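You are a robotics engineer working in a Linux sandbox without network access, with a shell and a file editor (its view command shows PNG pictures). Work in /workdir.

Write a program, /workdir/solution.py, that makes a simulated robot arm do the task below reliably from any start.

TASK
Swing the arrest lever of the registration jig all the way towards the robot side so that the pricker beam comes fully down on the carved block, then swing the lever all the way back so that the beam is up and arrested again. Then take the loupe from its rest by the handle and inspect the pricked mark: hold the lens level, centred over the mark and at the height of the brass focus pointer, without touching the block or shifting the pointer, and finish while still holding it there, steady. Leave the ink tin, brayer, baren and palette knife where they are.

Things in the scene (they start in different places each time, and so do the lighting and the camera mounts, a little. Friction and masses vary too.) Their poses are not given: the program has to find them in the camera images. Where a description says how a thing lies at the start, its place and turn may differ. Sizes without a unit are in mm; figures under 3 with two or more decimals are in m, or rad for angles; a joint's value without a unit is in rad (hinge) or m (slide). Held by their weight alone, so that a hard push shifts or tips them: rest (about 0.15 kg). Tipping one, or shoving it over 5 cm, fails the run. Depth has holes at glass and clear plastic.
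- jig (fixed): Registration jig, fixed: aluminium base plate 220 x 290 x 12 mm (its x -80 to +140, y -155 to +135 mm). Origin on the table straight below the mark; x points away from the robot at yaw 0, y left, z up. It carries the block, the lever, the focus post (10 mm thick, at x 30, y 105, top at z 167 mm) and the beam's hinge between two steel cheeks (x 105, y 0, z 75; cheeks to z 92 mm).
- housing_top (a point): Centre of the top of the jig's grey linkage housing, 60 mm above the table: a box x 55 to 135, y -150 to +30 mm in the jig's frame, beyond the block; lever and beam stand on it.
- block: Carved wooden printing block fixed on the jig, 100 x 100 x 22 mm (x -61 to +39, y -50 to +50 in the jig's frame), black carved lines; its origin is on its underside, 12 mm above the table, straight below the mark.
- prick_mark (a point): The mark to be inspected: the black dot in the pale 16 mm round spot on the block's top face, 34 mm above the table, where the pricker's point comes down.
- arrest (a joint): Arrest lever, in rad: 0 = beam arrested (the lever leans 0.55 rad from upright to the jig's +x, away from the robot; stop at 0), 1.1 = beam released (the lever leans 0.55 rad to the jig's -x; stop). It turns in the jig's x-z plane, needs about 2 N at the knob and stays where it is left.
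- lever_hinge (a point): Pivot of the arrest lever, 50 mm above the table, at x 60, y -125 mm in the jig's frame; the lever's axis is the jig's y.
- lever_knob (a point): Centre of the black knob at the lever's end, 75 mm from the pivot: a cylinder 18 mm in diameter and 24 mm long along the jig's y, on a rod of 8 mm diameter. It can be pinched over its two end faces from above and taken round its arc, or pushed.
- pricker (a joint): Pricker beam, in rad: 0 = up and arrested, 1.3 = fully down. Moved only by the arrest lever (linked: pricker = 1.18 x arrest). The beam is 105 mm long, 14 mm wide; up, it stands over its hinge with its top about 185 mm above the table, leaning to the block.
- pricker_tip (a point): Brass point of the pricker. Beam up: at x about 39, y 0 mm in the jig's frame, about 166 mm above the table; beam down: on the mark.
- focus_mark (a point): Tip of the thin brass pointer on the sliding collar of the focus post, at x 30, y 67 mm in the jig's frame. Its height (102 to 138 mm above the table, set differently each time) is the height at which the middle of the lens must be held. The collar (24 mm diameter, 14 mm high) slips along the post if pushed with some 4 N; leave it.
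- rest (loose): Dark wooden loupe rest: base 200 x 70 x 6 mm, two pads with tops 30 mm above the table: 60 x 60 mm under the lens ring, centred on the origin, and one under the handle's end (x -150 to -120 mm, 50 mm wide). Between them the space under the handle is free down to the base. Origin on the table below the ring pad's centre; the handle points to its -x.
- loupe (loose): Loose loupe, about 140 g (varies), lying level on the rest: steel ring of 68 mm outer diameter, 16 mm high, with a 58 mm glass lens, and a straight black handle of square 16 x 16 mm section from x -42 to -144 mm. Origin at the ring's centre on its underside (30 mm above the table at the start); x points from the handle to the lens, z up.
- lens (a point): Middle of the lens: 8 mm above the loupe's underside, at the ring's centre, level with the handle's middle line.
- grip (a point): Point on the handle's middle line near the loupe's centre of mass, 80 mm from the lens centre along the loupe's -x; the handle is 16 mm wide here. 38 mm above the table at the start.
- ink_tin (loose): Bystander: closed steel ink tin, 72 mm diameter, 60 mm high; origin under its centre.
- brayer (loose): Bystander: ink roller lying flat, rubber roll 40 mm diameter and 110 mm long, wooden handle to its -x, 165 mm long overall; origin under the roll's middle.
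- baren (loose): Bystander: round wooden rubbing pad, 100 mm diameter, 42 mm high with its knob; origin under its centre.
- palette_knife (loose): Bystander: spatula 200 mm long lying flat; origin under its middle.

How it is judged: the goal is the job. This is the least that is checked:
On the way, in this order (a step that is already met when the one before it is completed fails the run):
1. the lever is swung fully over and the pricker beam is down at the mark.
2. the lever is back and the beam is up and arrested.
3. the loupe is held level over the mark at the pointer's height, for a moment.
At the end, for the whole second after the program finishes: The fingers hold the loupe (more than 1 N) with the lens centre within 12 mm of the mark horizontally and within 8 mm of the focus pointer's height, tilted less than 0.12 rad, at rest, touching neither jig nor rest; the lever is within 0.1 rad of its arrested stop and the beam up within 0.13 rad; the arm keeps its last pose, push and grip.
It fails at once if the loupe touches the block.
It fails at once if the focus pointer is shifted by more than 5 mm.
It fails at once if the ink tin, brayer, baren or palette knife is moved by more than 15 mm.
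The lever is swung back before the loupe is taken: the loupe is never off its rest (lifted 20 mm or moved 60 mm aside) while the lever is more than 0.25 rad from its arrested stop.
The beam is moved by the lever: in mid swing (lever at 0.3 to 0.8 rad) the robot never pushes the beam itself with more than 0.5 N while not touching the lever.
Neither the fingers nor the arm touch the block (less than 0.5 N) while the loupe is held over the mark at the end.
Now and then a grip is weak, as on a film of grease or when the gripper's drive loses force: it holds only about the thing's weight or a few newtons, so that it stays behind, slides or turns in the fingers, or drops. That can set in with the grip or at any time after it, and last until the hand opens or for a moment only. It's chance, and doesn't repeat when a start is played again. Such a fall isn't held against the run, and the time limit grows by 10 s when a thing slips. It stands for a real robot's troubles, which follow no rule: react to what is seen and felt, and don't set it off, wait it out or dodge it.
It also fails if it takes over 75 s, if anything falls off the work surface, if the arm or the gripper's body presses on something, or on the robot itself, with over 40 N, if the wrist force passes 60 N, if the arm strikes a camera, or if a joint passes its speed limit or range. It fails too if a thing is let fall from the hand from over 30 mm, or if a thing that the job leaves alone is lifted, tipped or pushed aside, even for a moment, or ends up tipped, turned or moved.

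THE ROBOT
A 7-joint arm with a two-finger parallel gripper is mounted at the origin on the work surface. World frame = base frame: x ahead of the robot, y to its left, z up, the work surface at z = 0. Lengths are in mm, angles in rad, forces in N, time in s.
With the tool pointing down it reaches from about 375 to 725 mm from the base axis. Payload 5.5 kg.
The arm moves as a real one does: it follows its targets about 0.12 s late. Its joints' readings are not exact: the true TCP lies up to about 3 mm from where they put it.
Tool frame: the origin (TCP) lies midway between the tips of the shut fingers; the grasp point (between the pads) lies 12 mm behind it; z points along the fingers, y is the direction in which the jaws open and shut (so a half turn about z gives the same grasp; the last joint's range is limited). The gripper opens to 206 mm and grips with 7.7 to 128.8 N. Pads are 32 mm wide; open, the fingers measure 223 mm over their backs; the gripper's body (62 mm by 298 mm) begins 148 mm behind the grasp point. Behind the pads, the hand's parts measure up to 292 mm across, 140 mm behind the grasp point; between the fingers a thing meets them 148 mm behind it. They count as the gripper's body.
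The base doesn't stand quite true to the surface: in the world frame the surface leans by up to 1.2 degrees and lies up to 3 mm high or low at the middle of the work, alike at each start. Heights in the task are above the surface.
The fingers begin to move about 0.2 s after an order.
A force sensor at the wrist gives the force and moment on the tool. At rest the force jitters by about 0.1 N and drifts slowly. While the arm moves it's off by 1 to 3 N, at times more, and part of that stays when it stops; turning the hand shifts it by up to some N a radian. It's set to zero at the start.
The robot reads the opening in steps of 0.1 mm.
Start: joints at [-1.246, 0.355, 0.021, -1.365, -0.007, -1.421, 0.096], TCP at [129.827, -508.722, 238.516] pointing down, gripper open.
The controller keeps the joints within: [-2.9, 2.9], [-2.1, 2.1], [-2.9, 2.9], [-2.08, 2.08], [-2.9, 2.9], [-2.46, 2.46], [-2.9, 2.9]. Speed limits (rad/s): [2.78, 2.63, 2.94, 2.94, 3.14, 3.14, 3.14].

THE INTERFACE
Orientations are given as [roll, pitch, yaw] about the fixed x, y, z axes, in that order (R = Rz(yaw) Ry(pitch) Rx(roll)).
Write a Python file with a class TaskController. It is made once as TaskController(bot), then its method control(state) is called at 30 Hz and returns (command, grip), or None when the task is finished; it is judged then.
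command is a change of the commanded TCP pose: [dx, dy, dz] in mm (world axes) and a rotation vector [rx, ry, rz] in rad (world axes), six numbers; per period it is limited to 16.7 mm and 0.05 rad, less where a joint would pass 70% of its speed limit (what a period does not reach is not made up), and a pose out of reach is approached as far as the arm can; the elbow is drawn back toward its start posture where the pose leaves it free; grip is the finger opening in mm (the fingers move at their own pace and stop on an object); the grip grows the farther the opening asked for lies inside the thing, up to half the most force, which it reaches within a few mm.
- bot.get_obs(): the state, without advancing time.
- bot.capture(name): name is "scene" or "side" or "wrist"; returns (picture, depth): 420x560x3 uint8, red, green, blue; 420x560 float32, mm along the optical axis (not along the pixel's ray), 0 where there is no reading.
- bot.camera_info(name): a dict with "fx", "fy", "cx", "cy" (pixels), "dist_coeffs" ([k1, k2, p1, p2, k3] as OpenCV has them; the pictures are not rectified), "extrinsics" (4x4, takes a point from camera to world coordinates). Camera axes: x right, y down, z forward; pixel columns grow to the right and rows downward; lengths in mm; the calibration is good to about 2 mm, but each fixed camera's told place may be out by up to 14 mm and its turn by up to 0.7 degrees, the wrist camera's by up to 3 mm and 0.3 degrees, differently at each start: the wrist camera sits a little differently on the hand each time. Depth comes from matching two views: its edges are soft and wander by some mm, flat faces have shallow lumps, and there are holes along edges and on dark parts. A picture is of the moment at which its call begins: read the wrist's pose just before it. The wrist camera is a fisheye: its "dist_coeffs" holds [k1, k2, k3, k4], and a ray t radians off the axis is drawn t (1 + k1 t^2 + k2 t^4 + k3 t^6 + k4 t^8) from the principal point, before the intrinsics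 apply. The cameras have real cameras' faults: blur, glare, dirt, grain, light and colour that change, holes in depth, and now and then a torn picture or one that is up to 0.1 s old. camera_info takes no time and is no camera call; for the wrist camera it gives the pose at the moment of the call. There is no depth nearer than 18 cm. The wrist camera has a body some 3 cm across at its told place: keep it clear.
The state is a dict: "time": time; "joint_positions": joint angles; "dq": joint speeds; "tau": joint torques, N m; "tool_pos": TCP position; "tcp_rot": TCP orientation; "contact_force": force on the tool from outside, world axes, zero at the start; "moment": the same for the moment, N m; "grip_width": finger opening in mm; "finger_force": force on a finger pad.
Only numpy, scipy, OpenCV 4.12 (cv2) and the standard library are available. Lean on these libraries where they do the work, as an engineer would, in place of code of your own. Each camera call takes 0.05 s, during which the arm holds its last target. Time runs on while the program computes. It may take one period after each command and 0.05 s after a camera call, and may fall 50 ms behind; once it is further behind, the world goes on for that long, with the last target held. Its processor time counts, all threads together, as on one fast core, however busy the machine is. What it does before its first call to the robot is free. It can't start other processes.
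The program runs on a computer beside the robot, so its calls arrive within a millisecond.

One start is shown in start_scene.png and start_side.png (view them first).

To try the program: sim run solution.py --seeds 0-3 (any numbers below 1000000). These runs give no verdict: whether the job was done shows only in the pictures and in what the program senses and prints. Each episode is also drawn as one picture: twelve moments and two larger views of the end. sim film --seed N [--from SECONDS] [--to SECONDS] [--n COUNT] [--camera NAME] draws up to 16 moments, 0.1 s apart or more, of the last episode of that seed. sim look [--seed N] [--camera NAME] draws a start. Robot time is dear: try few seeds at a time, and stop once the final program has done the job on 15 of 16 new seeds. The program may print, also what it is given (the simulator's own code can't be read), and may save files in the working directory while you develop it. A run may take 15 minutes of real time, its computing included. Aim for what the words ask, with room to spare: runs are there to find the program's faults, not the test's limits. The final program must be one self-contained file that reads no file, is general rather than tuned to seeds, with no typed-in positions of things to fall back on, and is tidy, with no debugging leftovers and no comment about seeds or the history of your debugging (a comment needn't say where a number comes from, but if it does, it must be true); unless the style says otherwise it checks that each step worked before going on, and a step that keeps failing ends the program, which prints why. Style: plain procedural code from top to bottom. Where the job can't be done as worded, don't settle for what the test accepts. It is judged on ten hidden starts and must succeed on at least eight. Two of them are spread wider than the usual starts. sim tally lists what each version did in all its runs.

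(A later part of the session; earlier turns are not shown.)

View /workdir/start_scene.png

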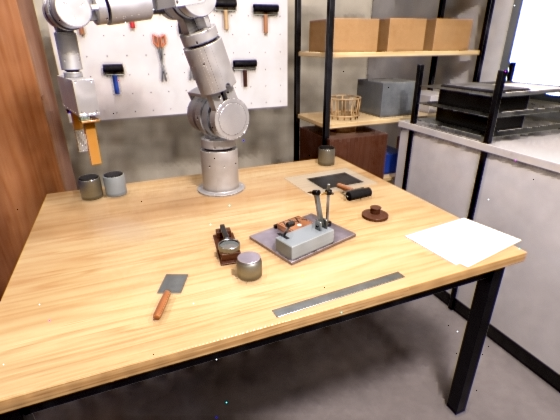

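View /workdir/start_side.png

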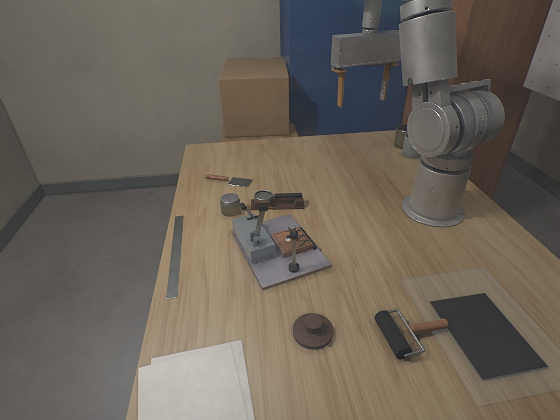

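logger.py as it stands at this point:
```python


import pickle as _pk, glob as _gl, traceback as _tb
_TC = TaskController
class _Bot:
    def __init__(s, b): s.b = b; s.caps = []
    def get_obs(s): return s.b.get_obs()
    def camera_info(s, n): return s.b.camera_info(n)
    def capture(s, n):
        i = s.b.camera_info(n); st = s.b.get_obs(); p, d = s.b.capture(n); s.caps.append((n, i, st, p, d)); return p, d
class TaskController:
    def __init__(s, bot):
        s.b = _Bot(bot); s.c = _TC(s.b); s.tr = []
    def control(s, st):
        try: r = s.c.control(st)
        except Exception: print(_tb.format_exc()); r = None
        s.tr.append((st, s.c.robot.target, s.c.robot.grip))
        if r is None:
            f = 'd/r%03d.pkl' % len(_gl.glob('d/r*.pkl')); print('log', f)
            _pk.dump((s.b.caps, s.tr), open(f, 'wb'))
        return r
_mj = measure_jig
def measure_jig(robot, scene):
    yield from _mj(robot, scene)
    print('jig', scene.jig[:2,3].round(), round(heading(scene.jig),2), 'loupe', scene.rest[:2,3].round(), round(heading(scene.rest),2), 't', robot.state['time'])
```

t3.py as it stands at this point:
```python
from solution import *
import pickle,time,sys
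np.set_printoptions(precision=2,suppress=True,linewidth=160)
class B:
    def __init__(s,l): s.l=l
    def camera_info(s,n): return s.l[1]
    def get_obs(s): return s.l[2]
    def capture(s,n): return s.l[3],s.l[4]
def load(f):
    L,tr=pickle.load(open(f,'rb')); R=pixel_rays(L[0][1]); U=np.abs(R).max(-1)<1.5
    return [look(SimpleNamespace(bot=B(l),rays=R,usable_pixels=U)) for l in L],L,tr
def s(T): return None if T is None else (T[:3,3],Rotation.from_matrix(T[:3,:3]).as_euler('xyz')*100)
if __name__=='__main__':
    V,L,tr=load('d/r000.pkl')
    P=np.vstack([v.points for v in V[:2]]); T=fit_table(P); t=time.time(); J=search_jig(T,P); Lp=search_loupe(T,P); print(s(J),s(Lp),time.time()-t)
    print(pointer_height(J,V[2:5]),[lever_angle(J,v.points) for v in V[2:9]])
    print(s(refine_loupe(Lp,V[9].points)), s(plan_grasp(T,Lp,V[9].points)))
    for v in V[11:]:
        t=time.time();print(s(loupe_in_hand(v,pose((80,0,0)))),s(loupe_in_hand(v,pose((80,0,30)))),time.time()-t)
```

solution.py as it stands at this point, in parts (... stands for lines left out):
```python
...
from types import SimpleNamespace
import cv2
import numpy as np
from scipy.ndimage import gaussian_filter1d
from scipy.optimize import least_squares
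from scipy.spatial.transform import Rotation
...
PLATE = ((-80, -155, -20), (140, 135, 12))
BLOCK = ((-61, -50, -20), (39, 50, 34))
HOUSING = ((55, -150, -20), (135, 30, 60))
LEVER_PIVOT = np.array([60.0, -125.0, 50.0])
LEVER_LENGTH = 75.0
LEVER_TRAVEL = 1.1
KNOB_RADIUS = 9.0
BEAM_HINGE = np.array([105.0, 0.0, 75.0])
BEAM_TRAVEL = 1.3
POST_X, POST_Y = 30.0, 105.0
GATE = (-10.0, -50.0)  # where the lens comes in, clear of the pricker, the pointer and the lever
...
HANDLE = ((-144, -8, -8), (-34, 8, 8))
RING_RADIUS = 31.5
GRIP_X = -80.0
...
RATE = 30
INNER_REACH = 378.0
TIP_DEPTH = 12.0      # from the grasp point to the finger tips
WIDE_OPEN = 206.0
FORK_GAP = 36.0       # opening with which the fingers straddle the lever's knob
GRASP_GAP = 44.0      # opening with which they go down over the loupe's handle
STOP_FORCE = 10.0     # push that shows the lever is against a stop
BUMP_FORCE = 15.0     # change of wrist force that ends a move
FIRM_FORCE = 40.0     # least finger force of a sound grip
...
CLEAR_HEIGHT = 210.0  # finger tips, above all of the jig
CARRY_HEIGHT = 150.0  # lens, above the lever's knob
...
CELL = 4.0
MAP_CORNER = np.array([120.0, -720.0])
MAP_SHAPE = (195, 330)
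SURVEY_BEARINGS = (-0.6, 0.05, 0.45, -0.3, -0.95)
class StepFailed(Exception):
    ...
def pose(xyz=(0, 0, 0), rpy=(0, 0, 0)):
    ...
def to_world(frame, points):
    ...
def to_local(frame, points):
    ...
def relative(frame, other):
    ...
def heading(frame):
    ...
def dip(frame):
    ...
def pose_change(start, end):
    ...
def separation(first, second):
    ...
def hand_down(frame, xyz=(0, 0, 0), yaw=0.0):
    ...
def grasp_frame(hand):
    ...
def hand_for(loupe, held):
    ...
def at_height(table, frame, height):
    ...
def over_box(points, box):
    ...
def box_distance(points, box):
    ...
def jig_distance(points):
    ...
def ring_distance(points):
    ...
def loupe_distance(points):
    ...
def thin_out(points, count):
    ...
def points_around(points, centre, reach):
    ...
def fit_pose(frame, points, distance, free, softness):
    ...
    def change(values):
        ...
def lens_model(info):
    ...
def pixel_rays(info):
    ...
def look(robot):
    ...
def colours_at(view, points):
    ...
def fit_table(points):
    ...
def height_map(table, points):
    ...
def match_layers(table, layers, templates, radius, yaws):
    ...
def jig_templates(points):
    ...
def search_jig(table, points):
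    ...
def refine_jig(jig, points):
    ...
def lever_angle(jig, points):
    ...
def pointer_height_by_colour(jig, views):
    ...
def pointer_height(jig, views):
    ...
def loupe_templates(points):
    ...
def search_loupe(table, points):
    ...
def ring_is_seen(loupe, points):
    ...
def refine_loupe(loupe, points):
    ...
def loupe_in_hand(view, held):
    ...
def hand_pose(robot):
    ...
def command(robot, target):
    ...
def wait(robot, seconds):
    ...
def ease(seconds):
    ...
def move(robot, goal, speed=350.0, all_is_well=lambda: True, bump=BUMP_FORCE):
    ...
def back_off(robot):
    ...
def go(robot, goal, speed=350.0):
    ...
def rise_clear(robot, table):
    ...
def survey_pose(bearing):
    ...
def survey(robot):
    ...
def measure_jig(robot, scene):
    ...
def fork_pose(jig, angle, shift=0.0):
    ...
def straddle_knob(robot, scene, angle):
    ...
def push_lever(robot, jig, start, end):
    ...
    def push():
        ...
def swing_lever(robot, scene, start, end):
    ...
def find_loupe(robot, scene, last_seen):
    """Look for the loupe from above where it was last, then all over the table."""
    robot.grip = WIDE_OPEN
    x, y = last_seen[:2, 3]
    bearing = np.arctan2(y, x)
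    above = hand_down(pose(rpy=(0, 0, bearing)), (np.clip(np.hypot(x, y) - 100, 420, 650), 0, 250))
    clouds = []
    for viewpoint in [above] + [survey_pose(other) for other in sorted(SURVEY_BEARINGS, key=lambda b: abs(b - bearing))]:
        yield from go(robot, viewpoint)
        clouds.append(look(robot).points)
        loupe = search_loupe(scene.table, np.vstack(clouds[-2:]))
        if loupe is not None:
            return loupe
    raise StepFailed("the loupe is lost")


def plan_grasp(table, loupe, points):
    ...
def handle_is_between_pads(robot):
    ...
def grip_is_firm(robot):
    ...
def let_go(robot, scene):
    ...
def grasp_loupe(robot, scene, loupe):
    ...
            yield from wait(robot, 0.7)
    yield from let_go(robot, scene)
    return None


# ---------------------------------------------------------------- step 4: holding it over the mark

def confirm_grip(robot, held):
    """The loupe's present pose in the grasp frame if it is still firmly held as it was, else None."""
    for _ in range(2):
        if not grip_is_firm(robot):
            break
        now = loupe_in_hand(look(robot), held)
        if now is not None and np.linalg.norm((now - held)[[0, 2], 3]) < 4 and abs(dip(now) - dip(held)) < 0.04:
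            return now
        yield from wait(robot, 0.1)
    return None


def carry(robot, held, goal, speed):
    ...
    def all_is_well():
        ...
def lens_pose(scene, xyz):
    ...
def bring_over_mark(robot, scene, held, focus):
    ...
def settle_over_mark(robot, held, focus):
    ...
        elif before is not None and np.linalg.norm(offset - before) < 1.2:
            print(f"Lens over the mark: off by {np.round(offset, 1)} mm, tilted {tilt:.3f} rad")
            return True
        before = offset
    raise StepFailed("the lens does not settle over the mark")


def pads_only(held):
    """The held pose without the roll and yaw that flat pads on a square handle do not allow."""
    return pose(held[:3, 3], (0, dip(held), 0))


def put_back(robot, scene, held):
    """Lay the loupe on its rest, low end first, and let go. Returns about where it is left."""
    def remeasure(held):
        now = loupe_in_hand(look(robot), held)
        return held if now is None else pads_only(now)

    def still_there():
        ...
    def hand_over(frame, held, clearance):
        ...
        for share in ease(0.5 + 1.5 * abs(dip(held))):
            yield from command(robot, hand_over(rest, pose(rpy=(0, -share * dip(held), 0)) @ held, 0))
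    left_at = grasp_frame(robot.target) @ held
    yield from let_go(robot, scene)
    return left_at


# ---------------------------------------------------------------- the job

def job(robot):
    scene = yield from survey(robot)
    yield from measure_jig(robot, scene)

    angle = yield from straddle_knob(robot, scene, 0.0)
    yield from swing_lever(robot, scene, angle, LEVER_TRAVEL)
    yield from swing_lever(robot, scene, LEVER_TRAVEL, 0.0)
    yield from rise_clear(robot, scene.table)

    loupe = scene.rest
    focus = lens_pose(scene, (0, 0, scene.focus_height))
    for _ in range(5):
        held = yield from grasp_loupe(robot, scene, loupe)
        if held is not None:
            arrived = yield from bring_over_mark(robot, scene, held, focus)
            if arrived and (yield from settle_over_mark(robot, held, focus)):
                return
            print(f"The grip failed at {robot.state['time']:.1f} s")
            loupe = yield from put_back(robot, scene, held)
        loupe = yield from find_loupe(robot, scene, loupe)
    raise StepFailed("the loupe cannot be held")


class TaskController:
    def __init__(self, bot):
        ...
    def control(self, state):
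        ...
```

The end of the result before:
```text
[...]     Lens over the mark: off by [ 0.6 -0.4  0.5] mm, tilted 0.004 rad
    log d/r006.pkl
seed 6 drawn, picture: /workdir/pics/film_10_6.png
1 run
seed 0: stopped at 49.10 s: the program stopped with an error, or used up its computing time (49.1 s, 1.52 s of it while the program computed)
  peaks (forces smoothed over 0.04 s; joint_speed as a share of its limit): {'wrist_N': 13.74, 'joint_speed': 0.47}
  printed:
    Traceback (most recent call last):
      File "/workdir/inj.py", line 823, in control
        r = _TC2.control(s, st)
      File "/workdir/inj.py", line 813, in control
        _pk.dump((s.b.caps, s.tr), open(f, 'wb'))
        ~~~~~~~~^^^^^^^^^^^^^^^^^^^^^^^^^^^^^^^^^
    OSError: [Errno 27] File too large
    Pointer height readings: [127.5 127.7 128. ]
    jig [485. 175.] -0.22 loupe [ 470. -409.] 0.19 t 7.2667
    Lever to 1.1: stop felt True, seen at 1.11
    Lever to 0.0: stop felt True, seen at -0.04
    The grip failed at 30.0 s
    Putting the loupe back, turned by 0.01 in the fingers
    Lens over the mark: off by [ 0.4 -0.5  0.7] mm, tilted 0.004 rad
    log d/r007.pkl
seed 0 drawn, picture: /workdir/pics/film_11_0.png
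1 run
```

```bash
cd /workdir; ls -la d; rm d/r00[567].pkl; sim film --seed 6 --from 28.5 --to 44 --n 16 --camera side; sim film --seed 6 --from 34 --to 41 --n 16 --camera wrist
```

```text
total 413508
drwxr-xr-x 2 agent agent     4096 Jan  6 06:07 .
drwxr-xr-x 4 agent agent     4096 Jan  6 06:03 ..
-rw-r--r-- 1 agent agent 16473330 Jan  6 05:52 p0.pkl
-rw-r--r-- 1 agent agent 16473330 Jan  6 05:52 p1.pkl
-rw-r--r-- 1 agent agent 28621562 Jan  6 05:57 r000.pkl
-rw-r--r-- 1 agent agent 36817024 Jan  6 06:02 r001.pkl
-rw-r--r-- 1 agent agent 38471282 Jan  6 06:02 r002.pkl
-rw-r--r-- 1 agent agent 41780503 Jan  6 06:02 r003.pkl
-rw-r--r-- 1 agent agent 43445198 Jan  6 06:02 r004.pkl
-rw-r--r-- 1 agent agent 67108864 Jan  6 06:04 r005.pkl
-rw-r--r-- 1 agent agent 67108864 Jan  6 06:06 r006.pkl
-rw-r--r-- 1 agent agent 67108864 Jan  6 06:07 r007.pkl
picture: /workdir/pics/part_0_6.png
picture: /workdir/pics/part_1_6.png
```

View /workdir/pics/part_0_6.png

View /workdir/pics/part_1_6.png

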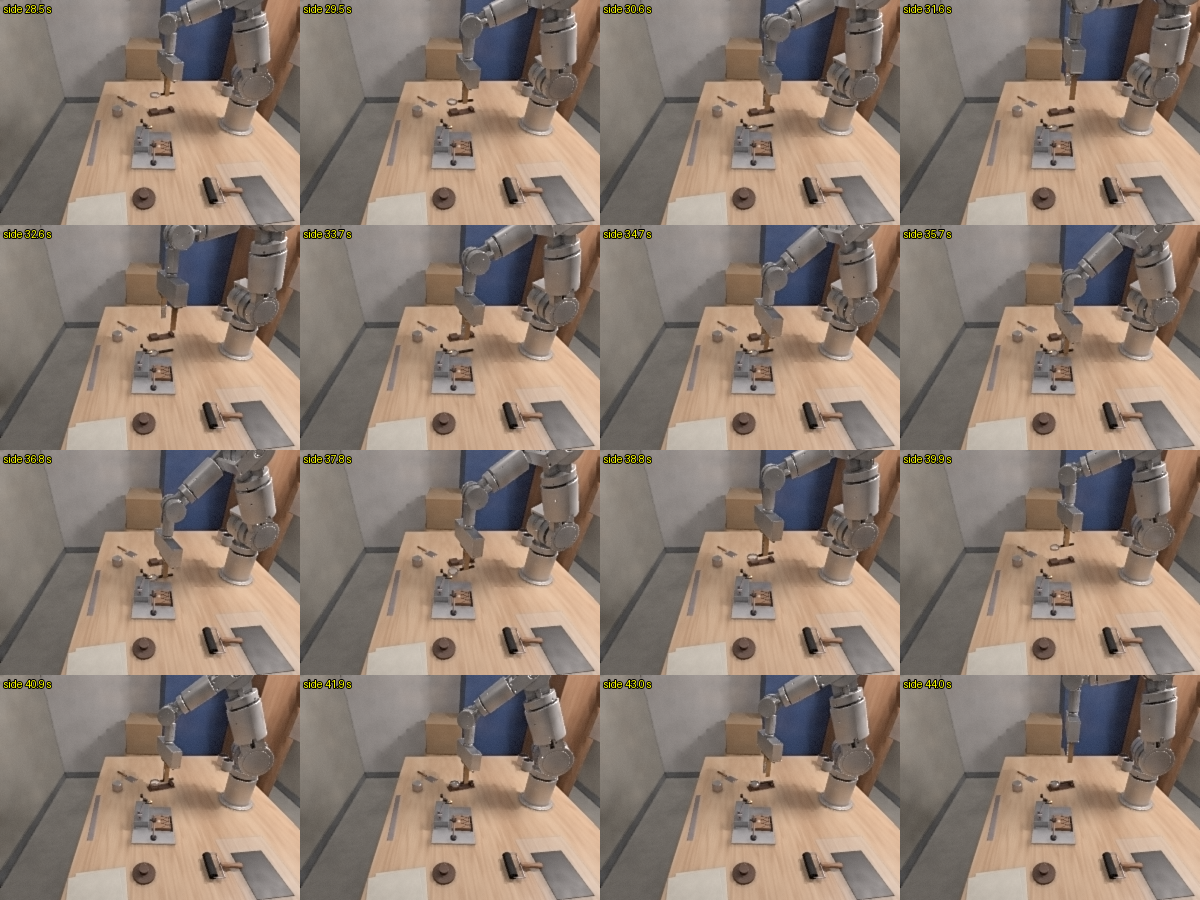

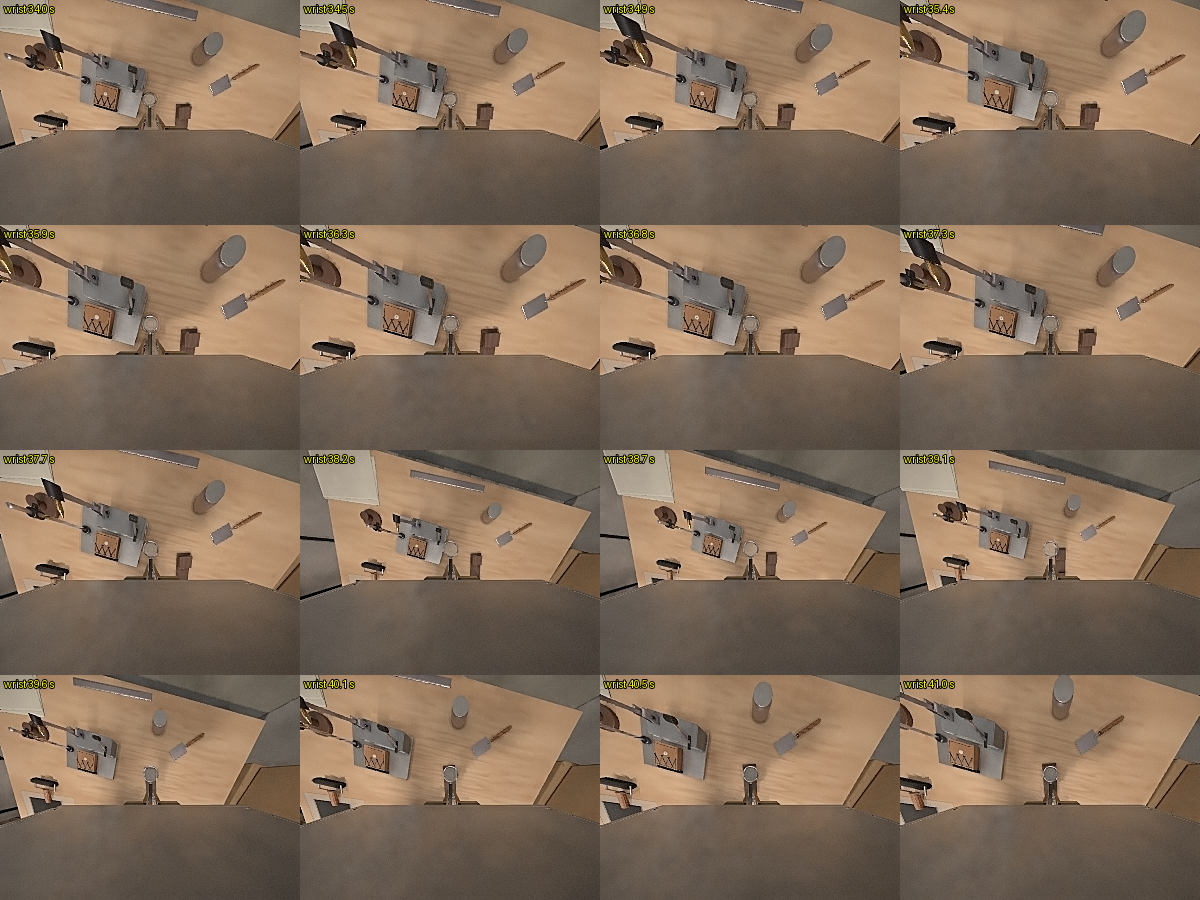

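```bash
cd /workdir; python3 - <<'E'
s=open('logger.py').read()
s=s.replace("_pk.dump((s.b.caps, s.tr), open(f, 'wb'))","_pk.dump(([(n,i,st,p,d.astype(np.float16)) for n,i,st,p,d in s.b.caps[:52]], s.tr), open(f, 'wb'))")
s=s.replace("'d/r%03d.pkl' % len(_gl.glob('d/r*.pkl'))","'d/r%03d.pkl' % (1+max(int(g[3:6]) for g in _gl.glob('d/r*.pkl')))")
open('logger.py','w').write(s)
s=open('t3.py').read().replace("return s.l[3],s.l[4]","return s.l[3],s.l[4].astype(np.float32)")
open('t3.py','w').write(s)
E
cat solution.py logger.py > dev.py; sim run dev.py --seeds 10-21 | grep -v drawn
```

```text
seed 10: ran (34.39 s, 0.96 s of it while the program computed)
  peaks (forces smoothed over 0.04 s; joint_speed as a share of its limit): {'wrist_N': 12.47, 'joint_speed': 0.47}
  printed:
    Pointer height readings: [119.1 119.3 120. ]
    jig [495.  55.] -0.21 loupe [ 446. -376.] -0.54 t 6.7417
    Lever to 1.1: stop felt True, seen at 1.12
    Lever to 0.0: stop felt True, seen at 0.02
    Lens over the mark: off by [ 0.6 -0.2  0.6] mm, tilted 0.007 rad
    log d/r007.pkl
seed 11: ran (33.98 s, 1.38 s of it while the program computed)
  peaks (forces smoothed over 0.04 s; joint_speed as a share of its limit): {'wrist_N': 15.48, 'joint_speed': 0.46}
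  printed:
    Pointer height readings: [133.  133.1 134.5]
    jig [552.  34.] -0.25 loupe [ 606. -345.] -0.55 t 7.0167
    Lever to 1.1: stop felt True, seen at 1.12
    Lever to 0.0: stop felt True, seen at -0.05
    Lens over the mark: off by [ 0.5 -0.5  0.7] mm, tilted 0.003 rad
    log d/r005.pkl
seed 12: ran (34.18 s, 1.12 s of it while the program computed)
  peaks (forces smoothed over 0.04 s; joint_speed as a share of its limit): {'wrist_N': 12.52, 'joint_speed': 0.45}
  printed:
    Pointer height readings: [112.9 114.  114.1]
    jig [570.  47.] -0.2 loupe [ 589. -366.] -0.03 t 6.95
    Lever to 1.1: stop felt True, seen at 1.11
    Lever to 0.0: stop felt True, seen at 0.01
    Lens over the mark: off by [ 0.3 -0.3  0.6] mm, tilted 0.002 rad
    log d/r008.pkl
seed 13: ran (34.96 s, 1.12 s of it while the program computed)
  peaks (forces smoothed over 0.04 s; joint_speed as a share of its limit): {'wrist_N': 12.65, 'joint_speed': 0.48}
  printed:
    Pointer height readings: [119.  120.  120.8]
    jig [424. 149.] 0.13 loupe [ 512. -227.] -0.38 t 7.2083
    Lever to 1.1: stop felt True, seen at 1.11
    Lever to 0.0: stop felt True, seen at -0.01
    Lens over the mark: off by [ 0.3 -0.6  0.5] mm, tilted 0.002 rad
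    log d/r006.pkl
seed 14: ran (33.67 s, 0.87 s of it while the program computed)
  peaks (forces smoothed over 0.04 s; joint_speed as a share of its limit): {'wrist_N': 14.89, 'joint_speed': 0.46}
  printed:
    Pointer height readings: [122.3 123.9 124. ]
    jig [509. 157.] 0.21 loupe [ 648. -173.] 0.49 t 6.8833
    Lever to 1.1: stop felt True, seen at 1.12
    Lever to 0.0: stop felt True, seen at -0.04
    Lens over the mark: off by [ 0.  -0.3  0.5] mm, tilted 0.002 rad
    log d/r010.pkl
seed 15: ran (33.81 s, 1.09 s of it while the program computed)
  peaks (forces smoothed over 0.04 s; joint_speed as a share of its limit): {'wrist_N': 12.28, 'joint_speed': 0.47}
  printed:
    Pointer height readings: [120.7 121.2 121.7]
    jig [480.  79.] -0.28 loupe [ 446. -319.] -0.43 t 6.875
    Lever to 1.1: stop felt True, seen at 1.12
    Lever to 0.0: stop felt True, seen at 0.03
    Lens over the mark: off by [ 0.7 -0.3  0.6] mm, tilted 0.006 rad
    log d/r009.pkl
seed 16: ran (34.98 s, 1.22 s of it while the program computed)
  peaks (forces smoothed over 0.04 s; joint_speed as a share of its limit): {'wrist_N': 15.75, 'joint_speed': 0.48}
  printed:
    Pointer height readings: [122.2 123.5 125.7]
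    jig [421. 152.] -0.09 loupe [ 538. -191.] -0.56 t 7.375
    Lever to 1.1: stop felt True, seen at 1.11
    Lever to 0.0: stop felt True, seen at -0.03
    Lens over the mark: off by [ 0.5 -0.5  0.5] mm, tilted 0.003 rad
    log d/r011.pkl
seed 17: ran (34.29 s, 0.92 s of it while the program computed)
  peaks (forces smoothed over 0.04 s; joint_speed as a share of its limit): {'wrist_N': 12.63, 'joint_speed': 0.45}
  printed:
    Pointer height readings: [108.5 108.9 110.4]
    jig [588.  77.] -0.09 loupe [ 541. -358.] 0.22 t 6.7583
    Lever to 1.1: stop felt True, seen at 1.11
    Lever to 0.0: stop felt True, seen at 0.02
    Lens over the mark: off by [ 0.3 -0.8  0.5] mm, tilted 0.003 rad
    log d/r012.pkl
seed 18: ran (35.22 s, 1.22 s of it while the program computed)
  peaks (forces smoothed over 0.04 s; joint_speed as a share of its limit): {'wrist_N': 16.44, 'joint_speed': 0.47}
  printed:
    Pointer height readings: [136.3 136.7 137.8]
    jig [474. 167.] -0.25 loupe [ 618. -318.] 0.34 t 7.3333
    Lever to 1.1: stop felt True, seen at 1.11
    Lever to 0.0: stop felt True, seen at -0.04
    Lens over the mark: off by [ 0.4 -0.3  0.6] mm, tilted 0.002 rad
    log d/r015.pkl
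seed 19: ran (33.96 s, 0.99 s of it while the program computed)
  peaks (forces smoothed over 0.04 s; joint_speed as a share of its limit): {'wrist_N': 12.78, 'joint_speed': 0.45}
  printed:
    Pointer height readings: [111.  111.6 112.2]
    jig [562. 149.] -0.27 loupe [ 479. -178.] -0.1 t 7.1917
    Lever to 1.1: stop felt True, seen at 1.11
    Lever to 0.0: stop felt True, seen at 0.01
    Lens over the mark: off by [0.5 0.  0.4] mm, tilted 0.003 rad
    log d/r014.pkl
seed 20: ran (32.97 s, 1.06 s of it while the program computed)
  peaks (forces smoothed over 0.04 s; joint_speed as a share of its limit): {'wrist_N': 16.98, 'joint_speed': 0.45}
  printed:
    Pointer height readings: [115.6 115.7 117.7]
    jig [573.  30.] 0.01 loupe [ 525. -263.] 0.41 t 6.7
    Lever to 1.1: stop felt True, seen at 1.12
    Lever to 0.0: stop felt True, seen at -0.01
    Lens over the mark: off by [ 0.1 -0.7  0.7] mm, tilted 0.002 rad
    log d/r013.pkl
seed 21: ran (35.18 s, 1.18 s of it while the program computed)
  peaks (forces smoothed over 0.04 s; joint_speed as a share of its limit): {'wrist_N': 12.44, 'joint_speed': 0.48}
  printed:
    Pointer height readings: [118.5 119.  120. ]
    jig [426. 114.] 0.13 loupe [ 551. -277.] -0.62 t 7.0917
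    Lever to 1.1: stop felt True, seen at 1.11
    Lever to 0.0: stop felt True, seen at 0.02
    Lens over the mark: off by [ 0.5 -0.5  0.6] mm, tilted 0.001 rad
    log d/r016.pkl
12 run
```

```bash
cd /workdir; cat > t5.py <<'E'
from t3 import *
import solution,io,contextlib
tiles=[]
for f in sys.argv[1:]:
    V,L,tr=load(f)
    P=np.vstack([v.points for v in V[:2]]); T=fit_table(P); J0=search_jig(T,P); Lp=search_loupe(T,P)
    PP=np.vstack([v.points for v in V[2:5]]); J=refine_jig(J0,PP)
    x,y,z=to_local(J,PP).T; r=np.hypot(x-30,y-105)
    c=z[(r>7)&(r<13)&(z>90)&(z<155)]; p=z[(abs(x-30)<6)&(y>70)&(y<90)&(z>90)&(z<150)]
    def sec(lp,pts):
        l=to_local(lp,points_around(pts,lp[:3,3],45)); rr=np.hypot(l[:,0],l[:,1]); t=abs(l[:,2]-8)<3.5; rim=l[t&(abs(rr-31.5)<3.5)]
        return int((np.histogram(np.arctan2(rim[:,1],rim[:,0]),12,(-np.pi,np.pi))[0]>=3).sum())
    held=loupe_in_hand(V[-1],pose((80,0,0))); lens=grasp_frame(V[-1].hand)@held
    secs=[sec(grasp_frame(v.hand)@held,v.points) for v,l in zip(V,L) if l[2]['grip_width']<20]
    v=V[-1]; g=np.dstack(np.meshgrid(np.arange(-20,20.1,.5),np.arange(-20,20.1,.5),[34],indexing='ij'))
    k=cv2.GaussianBlur(colours_at(v,to_world(J,g))[...,2],(0,0),10); m=np.array(np.unravel_index(k.argmax(),k.shape))*.5-20
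    x,y,z=to_local(J,v.points).T; r=np.hypot(x-30,y-105); pe=z[(abs(x-30)<6)&(y>70)&(y<90)&(z>90)&(z<150)]
    q=np.array([t[0]['joint_positions'] for t in tr]); ln=to_local(J,lens[:3,3])
    print(f,'col %.1f collar %.1f(%d) ptr %.1f(%d)'%(pointer_height_by_colour(J,V[2:5]),np.median(c)-7,len(c),np.median(p)-1.5,len(p)),'| end: lens-mark',ln[:2]-m,'lens-ptr %.1f'%(ln[2]-np.median(pe)+1.5),'held',held[:3,3],'| sec',sec(Lp,P),min(secs),'q4 %.2f q7 %.2f'%(q[:,3].min(),abs(q[:,6]).max()))
    tiles.append(cv2.resize(v.picture[100:260,170:370,::-1],None,fx=2,fy=2))
while len(tiles)%4: tiles.append(tiles[0]*0)
cv2.imwrite('m.png',np.vstack([np.hstack(tiles[i:i+4]) for i in range(0,len(tiles),4)]))
E
OMP_NUM_THREADS=1 python3 t5.py d/r00[5-9].pkl d/r01[0-6].pkl
```

View /workdir/m.png

```text
d/r005.pkl col 133.4 collar 133.1(313) ptr 133.1(109) | end: lens-mark [ 0.36 -1.95] lens-ptr 0.7 held [82.27 -0.76  0.42] | sec 12 12 q4 -1.78 q7 1.38
d/r006.pkl col 120.0 collar 120.9(256) ptr 119.1(94) | end: lens-mark [ 0.17 -2.63] lens-ptr -1.2 held [81.15 -1.51  0.44] | sec 12 12 q4 -2.01 q7 1.54
d/r007.pkl col 118.8 collar 119.2(258) ptr 119.4(91) | end: lens-mark [ 1.03 -1.33] lens-ptr 0.1 held [82.06  2.47 -0.65] | sec 12 12 q4 -1.93 q7 1.41
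d/r008.pkl col 115.3 collar 113.9(191) ptr 112.9(94) | end: lens-mark [-0.76 -0.65] lens-ptr -0.1 held [81.85  0.61  1.15] | sec 12 12 q4 -1.72 q7 1.40
d/r009.pkl col 122.3 collar 121.7(282) ptr 120.9(102) | end: lens-mark [-0.27 -0.73] lens-ptr -0.1 held [82.76  3.23  0.41] | sec 12 12 q4 -1.95 q7 1.33
d/r010.pkl col 122.3 collar 123.9(266) ptr 124.0(100) | end: lens-mark [-0.83 -0.63] lens-ptr 0.4 held [81.88  0.23  0.42] | sec 12 12 q4 -1.80 q7 1.60
d/r011.pkl col 124.6 collar 123.5(240) ptr 122.7(97) | end: lens-mark [-0.41 -2.35] lens-ptr -0.8 held [81.07  1.06  0.16] | sec 12 12 q4 -1.98 q7 1.41
d/r012.pkl col 110.4 collar 108.8(243) ptr 108.4(93) | end: lens-mark [ 0.29 -3.19] lens-ptr -0.3 held [81.86  0.33  1.16] | sec 12 12 q4 -1.65 q7 1.44
d/r013.pkl col 116.5 collar 115.7(238) ptr 115.6(97) | end: lens-mark [-0.4 -1.3] lens-ptr -0.1 held [82.84  0.1   0.78] | sec 12 12 q4 -1.70 q7 1.61
d/r014.pkl col 111.6 collar 112.2(236) ptr 110.6(90) | end: lens-mark [ 0.82 -0.27] lens-ptr -1.6 held [80.91  2.18 -0.38] | sec 12 12 q4 -1.92 q7 1.18
d/r015.pkl col 137.8 collar 136.3(306) ptr 136.9(99) | end: lens-mark [-0.08 -0.3 ] lens-ptr 0.4 held [81.36 -0.19  1.62] | sec 12 12 q4 -1.89 q7 1.19
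d/r016.pkl col 121.2 collar 118.9(250) ptr 118.4(97) | end: lens-mark [-0.18 -3.21] lens-ptr -0.7 held [81.04  0.51 -0.01] | sec 12 12 q4 -2.04 q7 1.62
```

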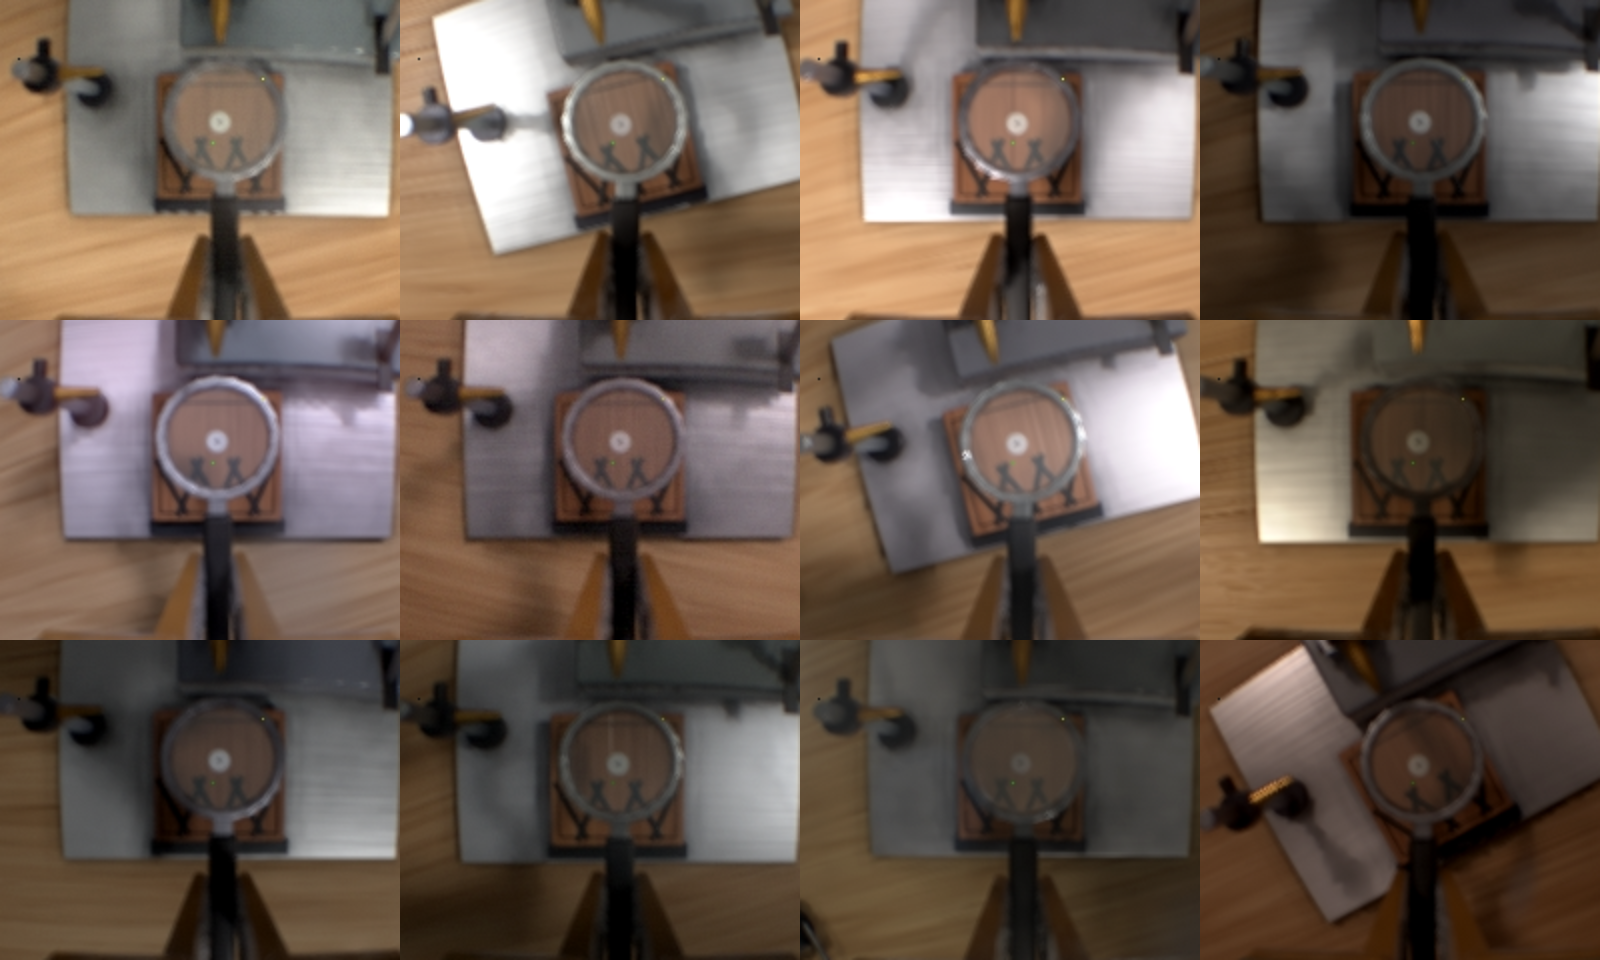

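```bash
cd /workdir; python3 - <<'E'
s=open('solution.py').read()
def rep(a,b):
    global s
    assert s.count(a)==1,a
    s=s.replace(a,b)
i=s.index('def pads_only'); j=s.index('# ---------------------------------------------------------------- the job')
s=s[:i]+'''# ---------------------------------------------------------------- after a slip: putting it back

def set_down_pose(rest, held, clearance=0.0):
    """Upright tool pose at which the low end of the held loupe is over its pad of the rest."""
    low_end = np.array([34.0 if dip(held) > 0 else -144.0, 0, -8])
    inset = 8 * np.clip(dip(held) / 0.2, 0, 1)
    return hand_down(rest, low_end - to_world(held, low_end) + (-inset, 0, clearance - TIP_DEPTH))


def put_back(robot, scene, held):
    """Lay the loupe on its rest, low end first, as long as it stays in the fingers."""
    def still_there():
        return handle_is_between_pads(robot)

    rest = scene.table @ pose(to_local(scene.table, scene.rest[:3, 3]), (0, 0, heading(scene.rest)))
    in_hand = grasp_frame(robot.target) @ held
    route = []
    if np.hypot(*to_local(rest, in_hand[:3, 3])[:2]) > 15:
        route = [robot.target, hand_down(rest, (GRIP_X, 0, 0))]
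        if np.hypot(*to_local(scene.jig, in_hand[:3, 3])[:2]) < 50:
            route[0] = hand_down(lens_pose(scene, (*GATE, 0)), (GRIP_X, 0, 0))
    for goal in route:
        if not (yield from move(robot, at_height(scene.table, goal, CARRY_HEIGHT - 5), 280, still_there)):
            break
    for clearance, speed in ((15, 150), (0, 60)):
        yield from wait(robot, 0.2)
        if not still_there():
            return
        now = loupe_in_hand(look(robot), held)
        held = held if now is None else pads_only(now)
        goal = set_down_pose(rest, held, clearance)
        if clearance == 0 or goal[2, 3] < robot.target[2, 3]:
            yield from move(robot, goal, speed, still_there)
    print(f"Laying the loupe on its rest, turned by {dip(held):.2f} rad in the fingers")
    if still_there() and abs(dip(held)) > 0.08:
        robot.grip = robot.state["grip_width"] - 0.1
        yield from wait(robot, 0.3)
        for share in ease(0.5 + 1.5 * abs(dip(held))):
            yield from command(robot, set_down_pose(rest, pose(rpy=(0, -share * dip(held), 0)) @ held))


'''+s[j:]
rep('''def confirm_grip''','''def pads_only(held):
    """The held pose without the roll and yaw that flat pads on a square handle do not allow."""
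    return pose(held[:3, 3], (0, dip(held), 0))


def confirm_grip''')
rep('''            print(f"The grip failed at {robot.state['time']:.1f} s")
            loupe = yield from put_back(robot, scene, held)
''','''            print(f"The grip failed at {robot.state['time']:.1f} s")
            if handle_is_between_pads(robot):
                yield from put_back(robot, scene, held)
            loupe = grasp_frame(robot.target) @ held
            yield from let_go(robot, scene)
''')
rep('''    for viewpoint in [above] + [survey_pose(other) for other in sorted(SURVEY_BEARINGS, key=lambda b: abs(b - bearing))]:
''','''    others = sorted(SURVEY_BEARINGS, key=lambda other: abs(other - bearing))
    for viewpoint in [above] + [survey_pose(other) for other in others]:
''')
open('solution.py','w').write(s)
E
cat > offgrip.py <<'E'
_pg = plan_grasp; _n = []
def plan_grasp(*a):
    _n.append(1)
    return _pg(*a) @ pose((OFF if len(_n) == 1 else 0, 0, 0))
E
t(){ (cat solution.py logger.py inject.py offgrip.py; echo "DELAY,LAST,OPEN,OFF=$2") > inj$1.py; sim run inj$1.py --seeds $1; }
t 7 2.6,99,15.98,-18; t 8 0.62,99,16.3,0; t 9 3.75,0.5,30,0
```

```text
seed 7: ran (46.23 s, 1.68 s of it while the program computed)
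  peaks (forces smoothed over 0.04 s; joint_speed as a share of its limit): {'wrist_N': 15.23, 'joint_speed': 0.48}
  printed:
    Pointer height readings: [125.3 125.5 126.8]
    jig [443.  91.] 0.08 loupe [ 517. -325.] 0.07 t 7.05
    Lever to 1.1: stop felt True, seen at 1.11
    Lever to 0.0: stop felt True, seen at 0.00
    The grip failed at 27.5 s
    Laying the loupe on its rest, turned by 0.09 rad in the fingers
    Lens over the mark: off by [ 0.4 -0.3  0.6] mm, tilted 0.003 rad
    log d/r017.pkl
seed 7 drawn, picture: /workdir/pics/film_24_7.png
1 run
seed 8: ran (46.93 s, 1.66 s of it while the program computed)
  peaks (forces smoothed over 0.04 s; joint_speed as a share of its limit): {'wrist_N': 18.52, 'joint_speed': 0.46}
  printed:
    Pointer height readings: [131.2 132.  132.8]
    jig [501. 217.] 0.17 loupe [ 475. -405.] -0.69 t 7.4083
    Lever to 1.1: stop felt True, seen at 1.12
    Lever to 0.0: stop felt True, seen at -0.01
    The grip failed at 28.6 s
    Laying the loupe on its rest, turned by 0.00 rad in the fingers
    Poor grip: 15.9 mm, 31.9 N
    Lens over the mark: off by [ 0.8 -0.2  0.6] mm, tilted 0.002 rad
    log d/r018.pkl
seed 8 drawn, picture: /workdir/pics/film_25_8.png
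1 run
seed 9: ran (45.16 s, 1.52 s of it while the program computed)
  peaks (forces smoothed over 0.04 s; joint_speed as a share of its limit): {'wrist_N': 12.8, 'joint_speed': 0.47}
  printed:
    Pointer height readings: [127.2 127.2 131.2]
    jig [462. 198.] 0.16 loupe [ 628. -349.] -0.89 t 7.3417
    Lever to 1.1: stop felt True, seen at 1.11
    Lever to 0.0: stop felt True, seen at -0.00
    The grip failed at 31.9 s
    Lens over the mark: off by [ 0.2 -0.5  0.6] mm, tilted 0.003 rad
    log d/r019.pkl
seed 9 drawn, picture: /workdir/pics/film_26_9.png
1 run
```

```bash
cd /workdir; python3 - <<'E'
import pickle,numpy as np
np.set_printoptions(precision=1,suppress=True)
for f,a,b in(('d/r018.pkl',26.5,42),('d/r017.pkl',26.8,34)):
  tr=pickle.load(open(f,'rb'))[1]; print(f)
  for st,T,g in tr[::4]:
    if a<st['time']<b and g<50 and st['tool_pos'][2]<160 and st['grip_width']<43: print(round(st['time'],2),st['tool_pos'],st['contact_force'],round(st['finger_force'],1),round(st['grip_width'],2),round(g,1))
E
sim film --seed 9 --from 31 --to 42 --n 16 --camera side
```

View /workdir/pics/film_26_9.png

```text
d/r018.pkl
27.68 [ 415.5 -352.    28.1] [ 1.9 -0.3  0.2] 0.0 20.29 0.0
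27.81 [ 415.6 -352.    28.5] [ 1.9 -0.1 -1.4] 64.3 15.73 0.0
27.94 [ 415.6 -352.    28.5] [ 2.  -0.3 -1.3] 64.3 15.73 0.0
28.07 [ 415.7 -352.1   28.6] [ 1.9 -0.2 -1.3] 64.3 15.73 0.0
28.21 [ 415.7 -352.1   28.6] [ 1.9 -0.3 -1.3] 64.3 15.73 0.0
28.44 [ 415.8 -352.1   28.8] [ 1.8 -0.2 -1.4] 64.3 15.73 0.0
28.57 [ 416.5 -352.9   30.4] [ 3.  -1.  -2.1] 64.3 15.73 0.0
28.71 [ 413.7 -350.6   36.4] [ 0.6  0.7 -0.6] 0.0 16.32 0.0
28.84 [ 416.6 -352.7   42.6] [ 2.  -0.6  1.1] 0.1 16.32 0.0
29.02 [ 416.8 -352.7   42.7] [ 1.8 -0.5 -0. ] 0.0 16.32 0.0
29.21 [ 416.9 -352.7   42.5] [ 1.7 -0.4  0.2] 0.2 16.32 0.0
29.34 [ 415.9 -352.7   42.4] [2.7 0.1 0. ] 0.1 16.32 0.0
29.48 [ 413.4 -353.5   42.8] [ 1.3  0.1 -1.2] 0.4 16.32 0.0
29.61 [ 413.8 -356.6   44.7] [ 1.9 -0.7 -0.3] 0.2 16.32 44.0
29.74 [ 414.6 -357.6   45.8] [ 1.8 -0.3 -0.1] 0.1 16.32 44.0
29.88 [ 415.4 -357.6   46.5] [ 1.7 -0.6  0.2] 0.0 38.07 44.0
36.33 [ 411.1 -355.7   28.3] [ 1.8 -0.1 -0.1] 0.0 28.22 0.0
36.46 [ 411.1 -355.7   28.3] [ 2.  -0.4 -0.9] 64.4 15.73 0.0
36.59 [ 411.1 -355.7   28.3] [ 2.  -0.3 -0.9] 37.8 15.88 0.0
36.73 [ 411.  -355.7   28.4] [ 2.1 -0.4 -0.9] 31.9 15.88 0.0
36.86 [ 411.  -355.7   28.4] [ 1.9 -0.3 -0.9] 31.9 15.88 0.0
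36.99 [ 411.  -355.7   28.4] [ 2.  -0.3 -1. ] 31.9 15.88 44.0
37.12 [ 411.  -355.7   28.4] [ 1.9 -0.4 -0.9] 31.9 15.88 44.0
37.26 [ 410.9 -355.7   28.4] [ 2.  -0.3  0.2] 0.0 37.93 44.0
37.92 [ 411.4 -355.9   28.4] [ 1.4 -0.4 -0.3] 0.0 28.22 0.0
38.06 [ 411.3 -355.9   28.4] [ 1.6 -0.2 -0.8] 64.4 15.73 0.0
38.19 [ 411.3 -356.    28.4] [ 1.8 -0.4 -0.9] 64.4 15.73 0.0
38.33 [ 411.3 -356.    28.4] [ 1.7 -0.1 -1.1] 64.4 15.73 0.0
38.46 [ 411.3 -355.8   28.4] [ 1.5 -0.2 -1. ] 64.4 15.73 0.0
38.69 [ 411.6 -356.    28.5] [ 1.8 -0.1 -1.5] 64.4 15.73 0.0
38.83 [ 412.2 -356.4   28.9] [ 2.2 -0.3 -1.5] 64.4 15.73 0.0
38.96 [ 410.5 -355.1   32.4] [ 1.9 -0.1 -2.2] 64.4 15.73 0.0
39.14 [ 412.2 -355.8   49.4] [ 2.5 -0.2 -0.8] 64.4 15.73 0.0
39.27 [ 411.3 -354.9   61.2] [ 1.6 -0.  -1.8] 64.4 15.73 0.0
39.41 [ 410.7 -355.    78. ] [ 1.8 -1.1 -1.3] 64.4 15.73 0.0
39.59 [ 412.7 -356.7   99.8] [ 2.7 -1.3 -0.8] 64.4 15.73 0.0
39.73 [ 411.3 -353.1  111.1] [ 0.7  0.4 -2.5] 64.4 15.73 0.0
39.86 [ 413.1 -353.2  125.8] [ 1.8  0.7 -1.3] 64.4 15.73 0.0
40.04 [ 413.1 -354.8  137.4] [ 2.7 -0.7 -1.5] 64.4 15.73 0.0
40.23 [ 411.4 -354.3  141.7] [ 2.2 -0.7 -0.9] 64.4 15.73 0.0
40.41 [ 411.8 -354.4  142.3] [ 1.9 -0.2 -2. ] 64.4 15.73 0.0
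40.54 [ 414.1 -352.6  143.4] [ 1.6 -2.1 -1.5] 64.4 15.73 0.0
40.73 [ 422.  -334.4  143. ] [ 3.   1.1 -1.8] 64.4 15.73 0.0
40.86 [ 428.7 -321.3  142.3] [ 2.3 -1.7 -1.5] 64.4 15.73 0.0
40.99 [ 439.4 -301.7  142. ] [ 2.1 -0.8 -1. ] 64.4 15.73 0.0
41.17 [ 454.1 -266.3  141.6] [ 2.8  1.6 -2. ] 64.4 15.73 0.0
41.31 [ 462.1 -245.9  141.7] [ 2.1 -2.1 -2.2] 64.4 15.73 0.0
41.44 [ 471.7 -212.6  141.2] [ 2.9 -0.1 -1. ] 64.4 15.73 0.0
41.62 [ 481.  -167.2  140.8] [ 2.7  0.5 -1.2] 64.4 15.73 0.0
41.76 [ 485.4 -137.9  140.7] [ 3.1 -0.2 -0.6] 64.4 15.73 0.0
41.89 [487.5 -97.3 140.1] [ 2.7 -1.3 -1.1] 64.4 15.73 0.0
d/r017.pkl
26.82 [ 418.2 -331.    27.1] [-1.6  0.9 -1.8] 64.4 15.73 0.0
27.06 [ 418.2 -331.    27.1] [-1.6  0.6 -1.8] 64.4 15.73 0.0
27.19 [ 418.7 -331.5   28.1] [-1.9  0.4 -2.3] 64.4 15.73 0.0
27.32 [ 416.5 -329.9   32.7] [-2.5  1.  -2.5] 64.4 15.73 0.0
27.51 [ 418.4 -330.9   48.4] [-1.5  0.4 -0.6] 64.4 15.73 0.0
27.64 [ 418.9 -331.1   58.7] [-2.3  1.  -0.7] 64.4 15.73 0.0
27.82 [ 420.1 -331.6   61.8] [-1.6  0.4 -1.6] 64.4 15.73 0.0
27.96 [ 420.  -331.8   61.8] [-1.5  0.3 -1.7] 64.4 15.73 0.0
28.09 [ 418.  -332.7   61.2] [-1.6  0.5 -0.7] 64.4 15.73 0.0
28.23 [ 415.2 -333.9   58.3] [-2.   1.  -1.8] 64.4 15.73 0.0
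28.36 [ 414.3 -334.2   56.3] [-1.6  0.7 -1.6] 64.4 15.73 0.0
28.54 [ 415.5 -334.2   56. ] [-1.9  0.9 -1.1] 64.4 15.73 0.0
28.68 [ 416.3 -334.9   53.2] [-1.8  0.9 -1.2] 64.4 15.73 0.0
28.81 [ 415.2 -334.5   45.2] [-1.3  1.2 -2.2] 64.4 15.73 0.0
28.94 [ 413.6 -333.5   39.6] [-2.1  0.6 -1.4] 64.4 15.73 15.6
29.07 [ 413.9 -333.9   39.3] [-1.9  0.8  0.1] 64.4 15.73 15.6
29.21 [ 414.1 -334.    39.3] [-1.6  0.9 -0.8] 1.8 16.02 15.6
29.34 [ 415.  -334.5   39.2] [-1.7  0.7 -0.7] 0.7 16.02 15.6
29.48 [ 417.3 -335.7   38.8] [-1.5  0.9 -0.1] 0.7 16.02 15.6
29.61 [ 417.8 -335.5   35.3] [-2.2  0.7 -0.1] 1.2 16.02 15.6
29.74 [ 417.4 -334.7   30.3] [-0.4  0.3  0.3] 0.9 16.02 15.6
29.88 [ 417.5 -334.5   28.2] [-1.8  0.8  1.8] 1.1 16.02 44.0
30.01 [ 417.4 -334.5   28.1] [-1.4  1.   0.1] 0.2 18.96 44.0
30.14 [ 417.2 -334.4   27.9] [-1.5  1.3  0.2] 0.2 41.01 44.0
picture: /workdir/pics/part_2_9.png
```

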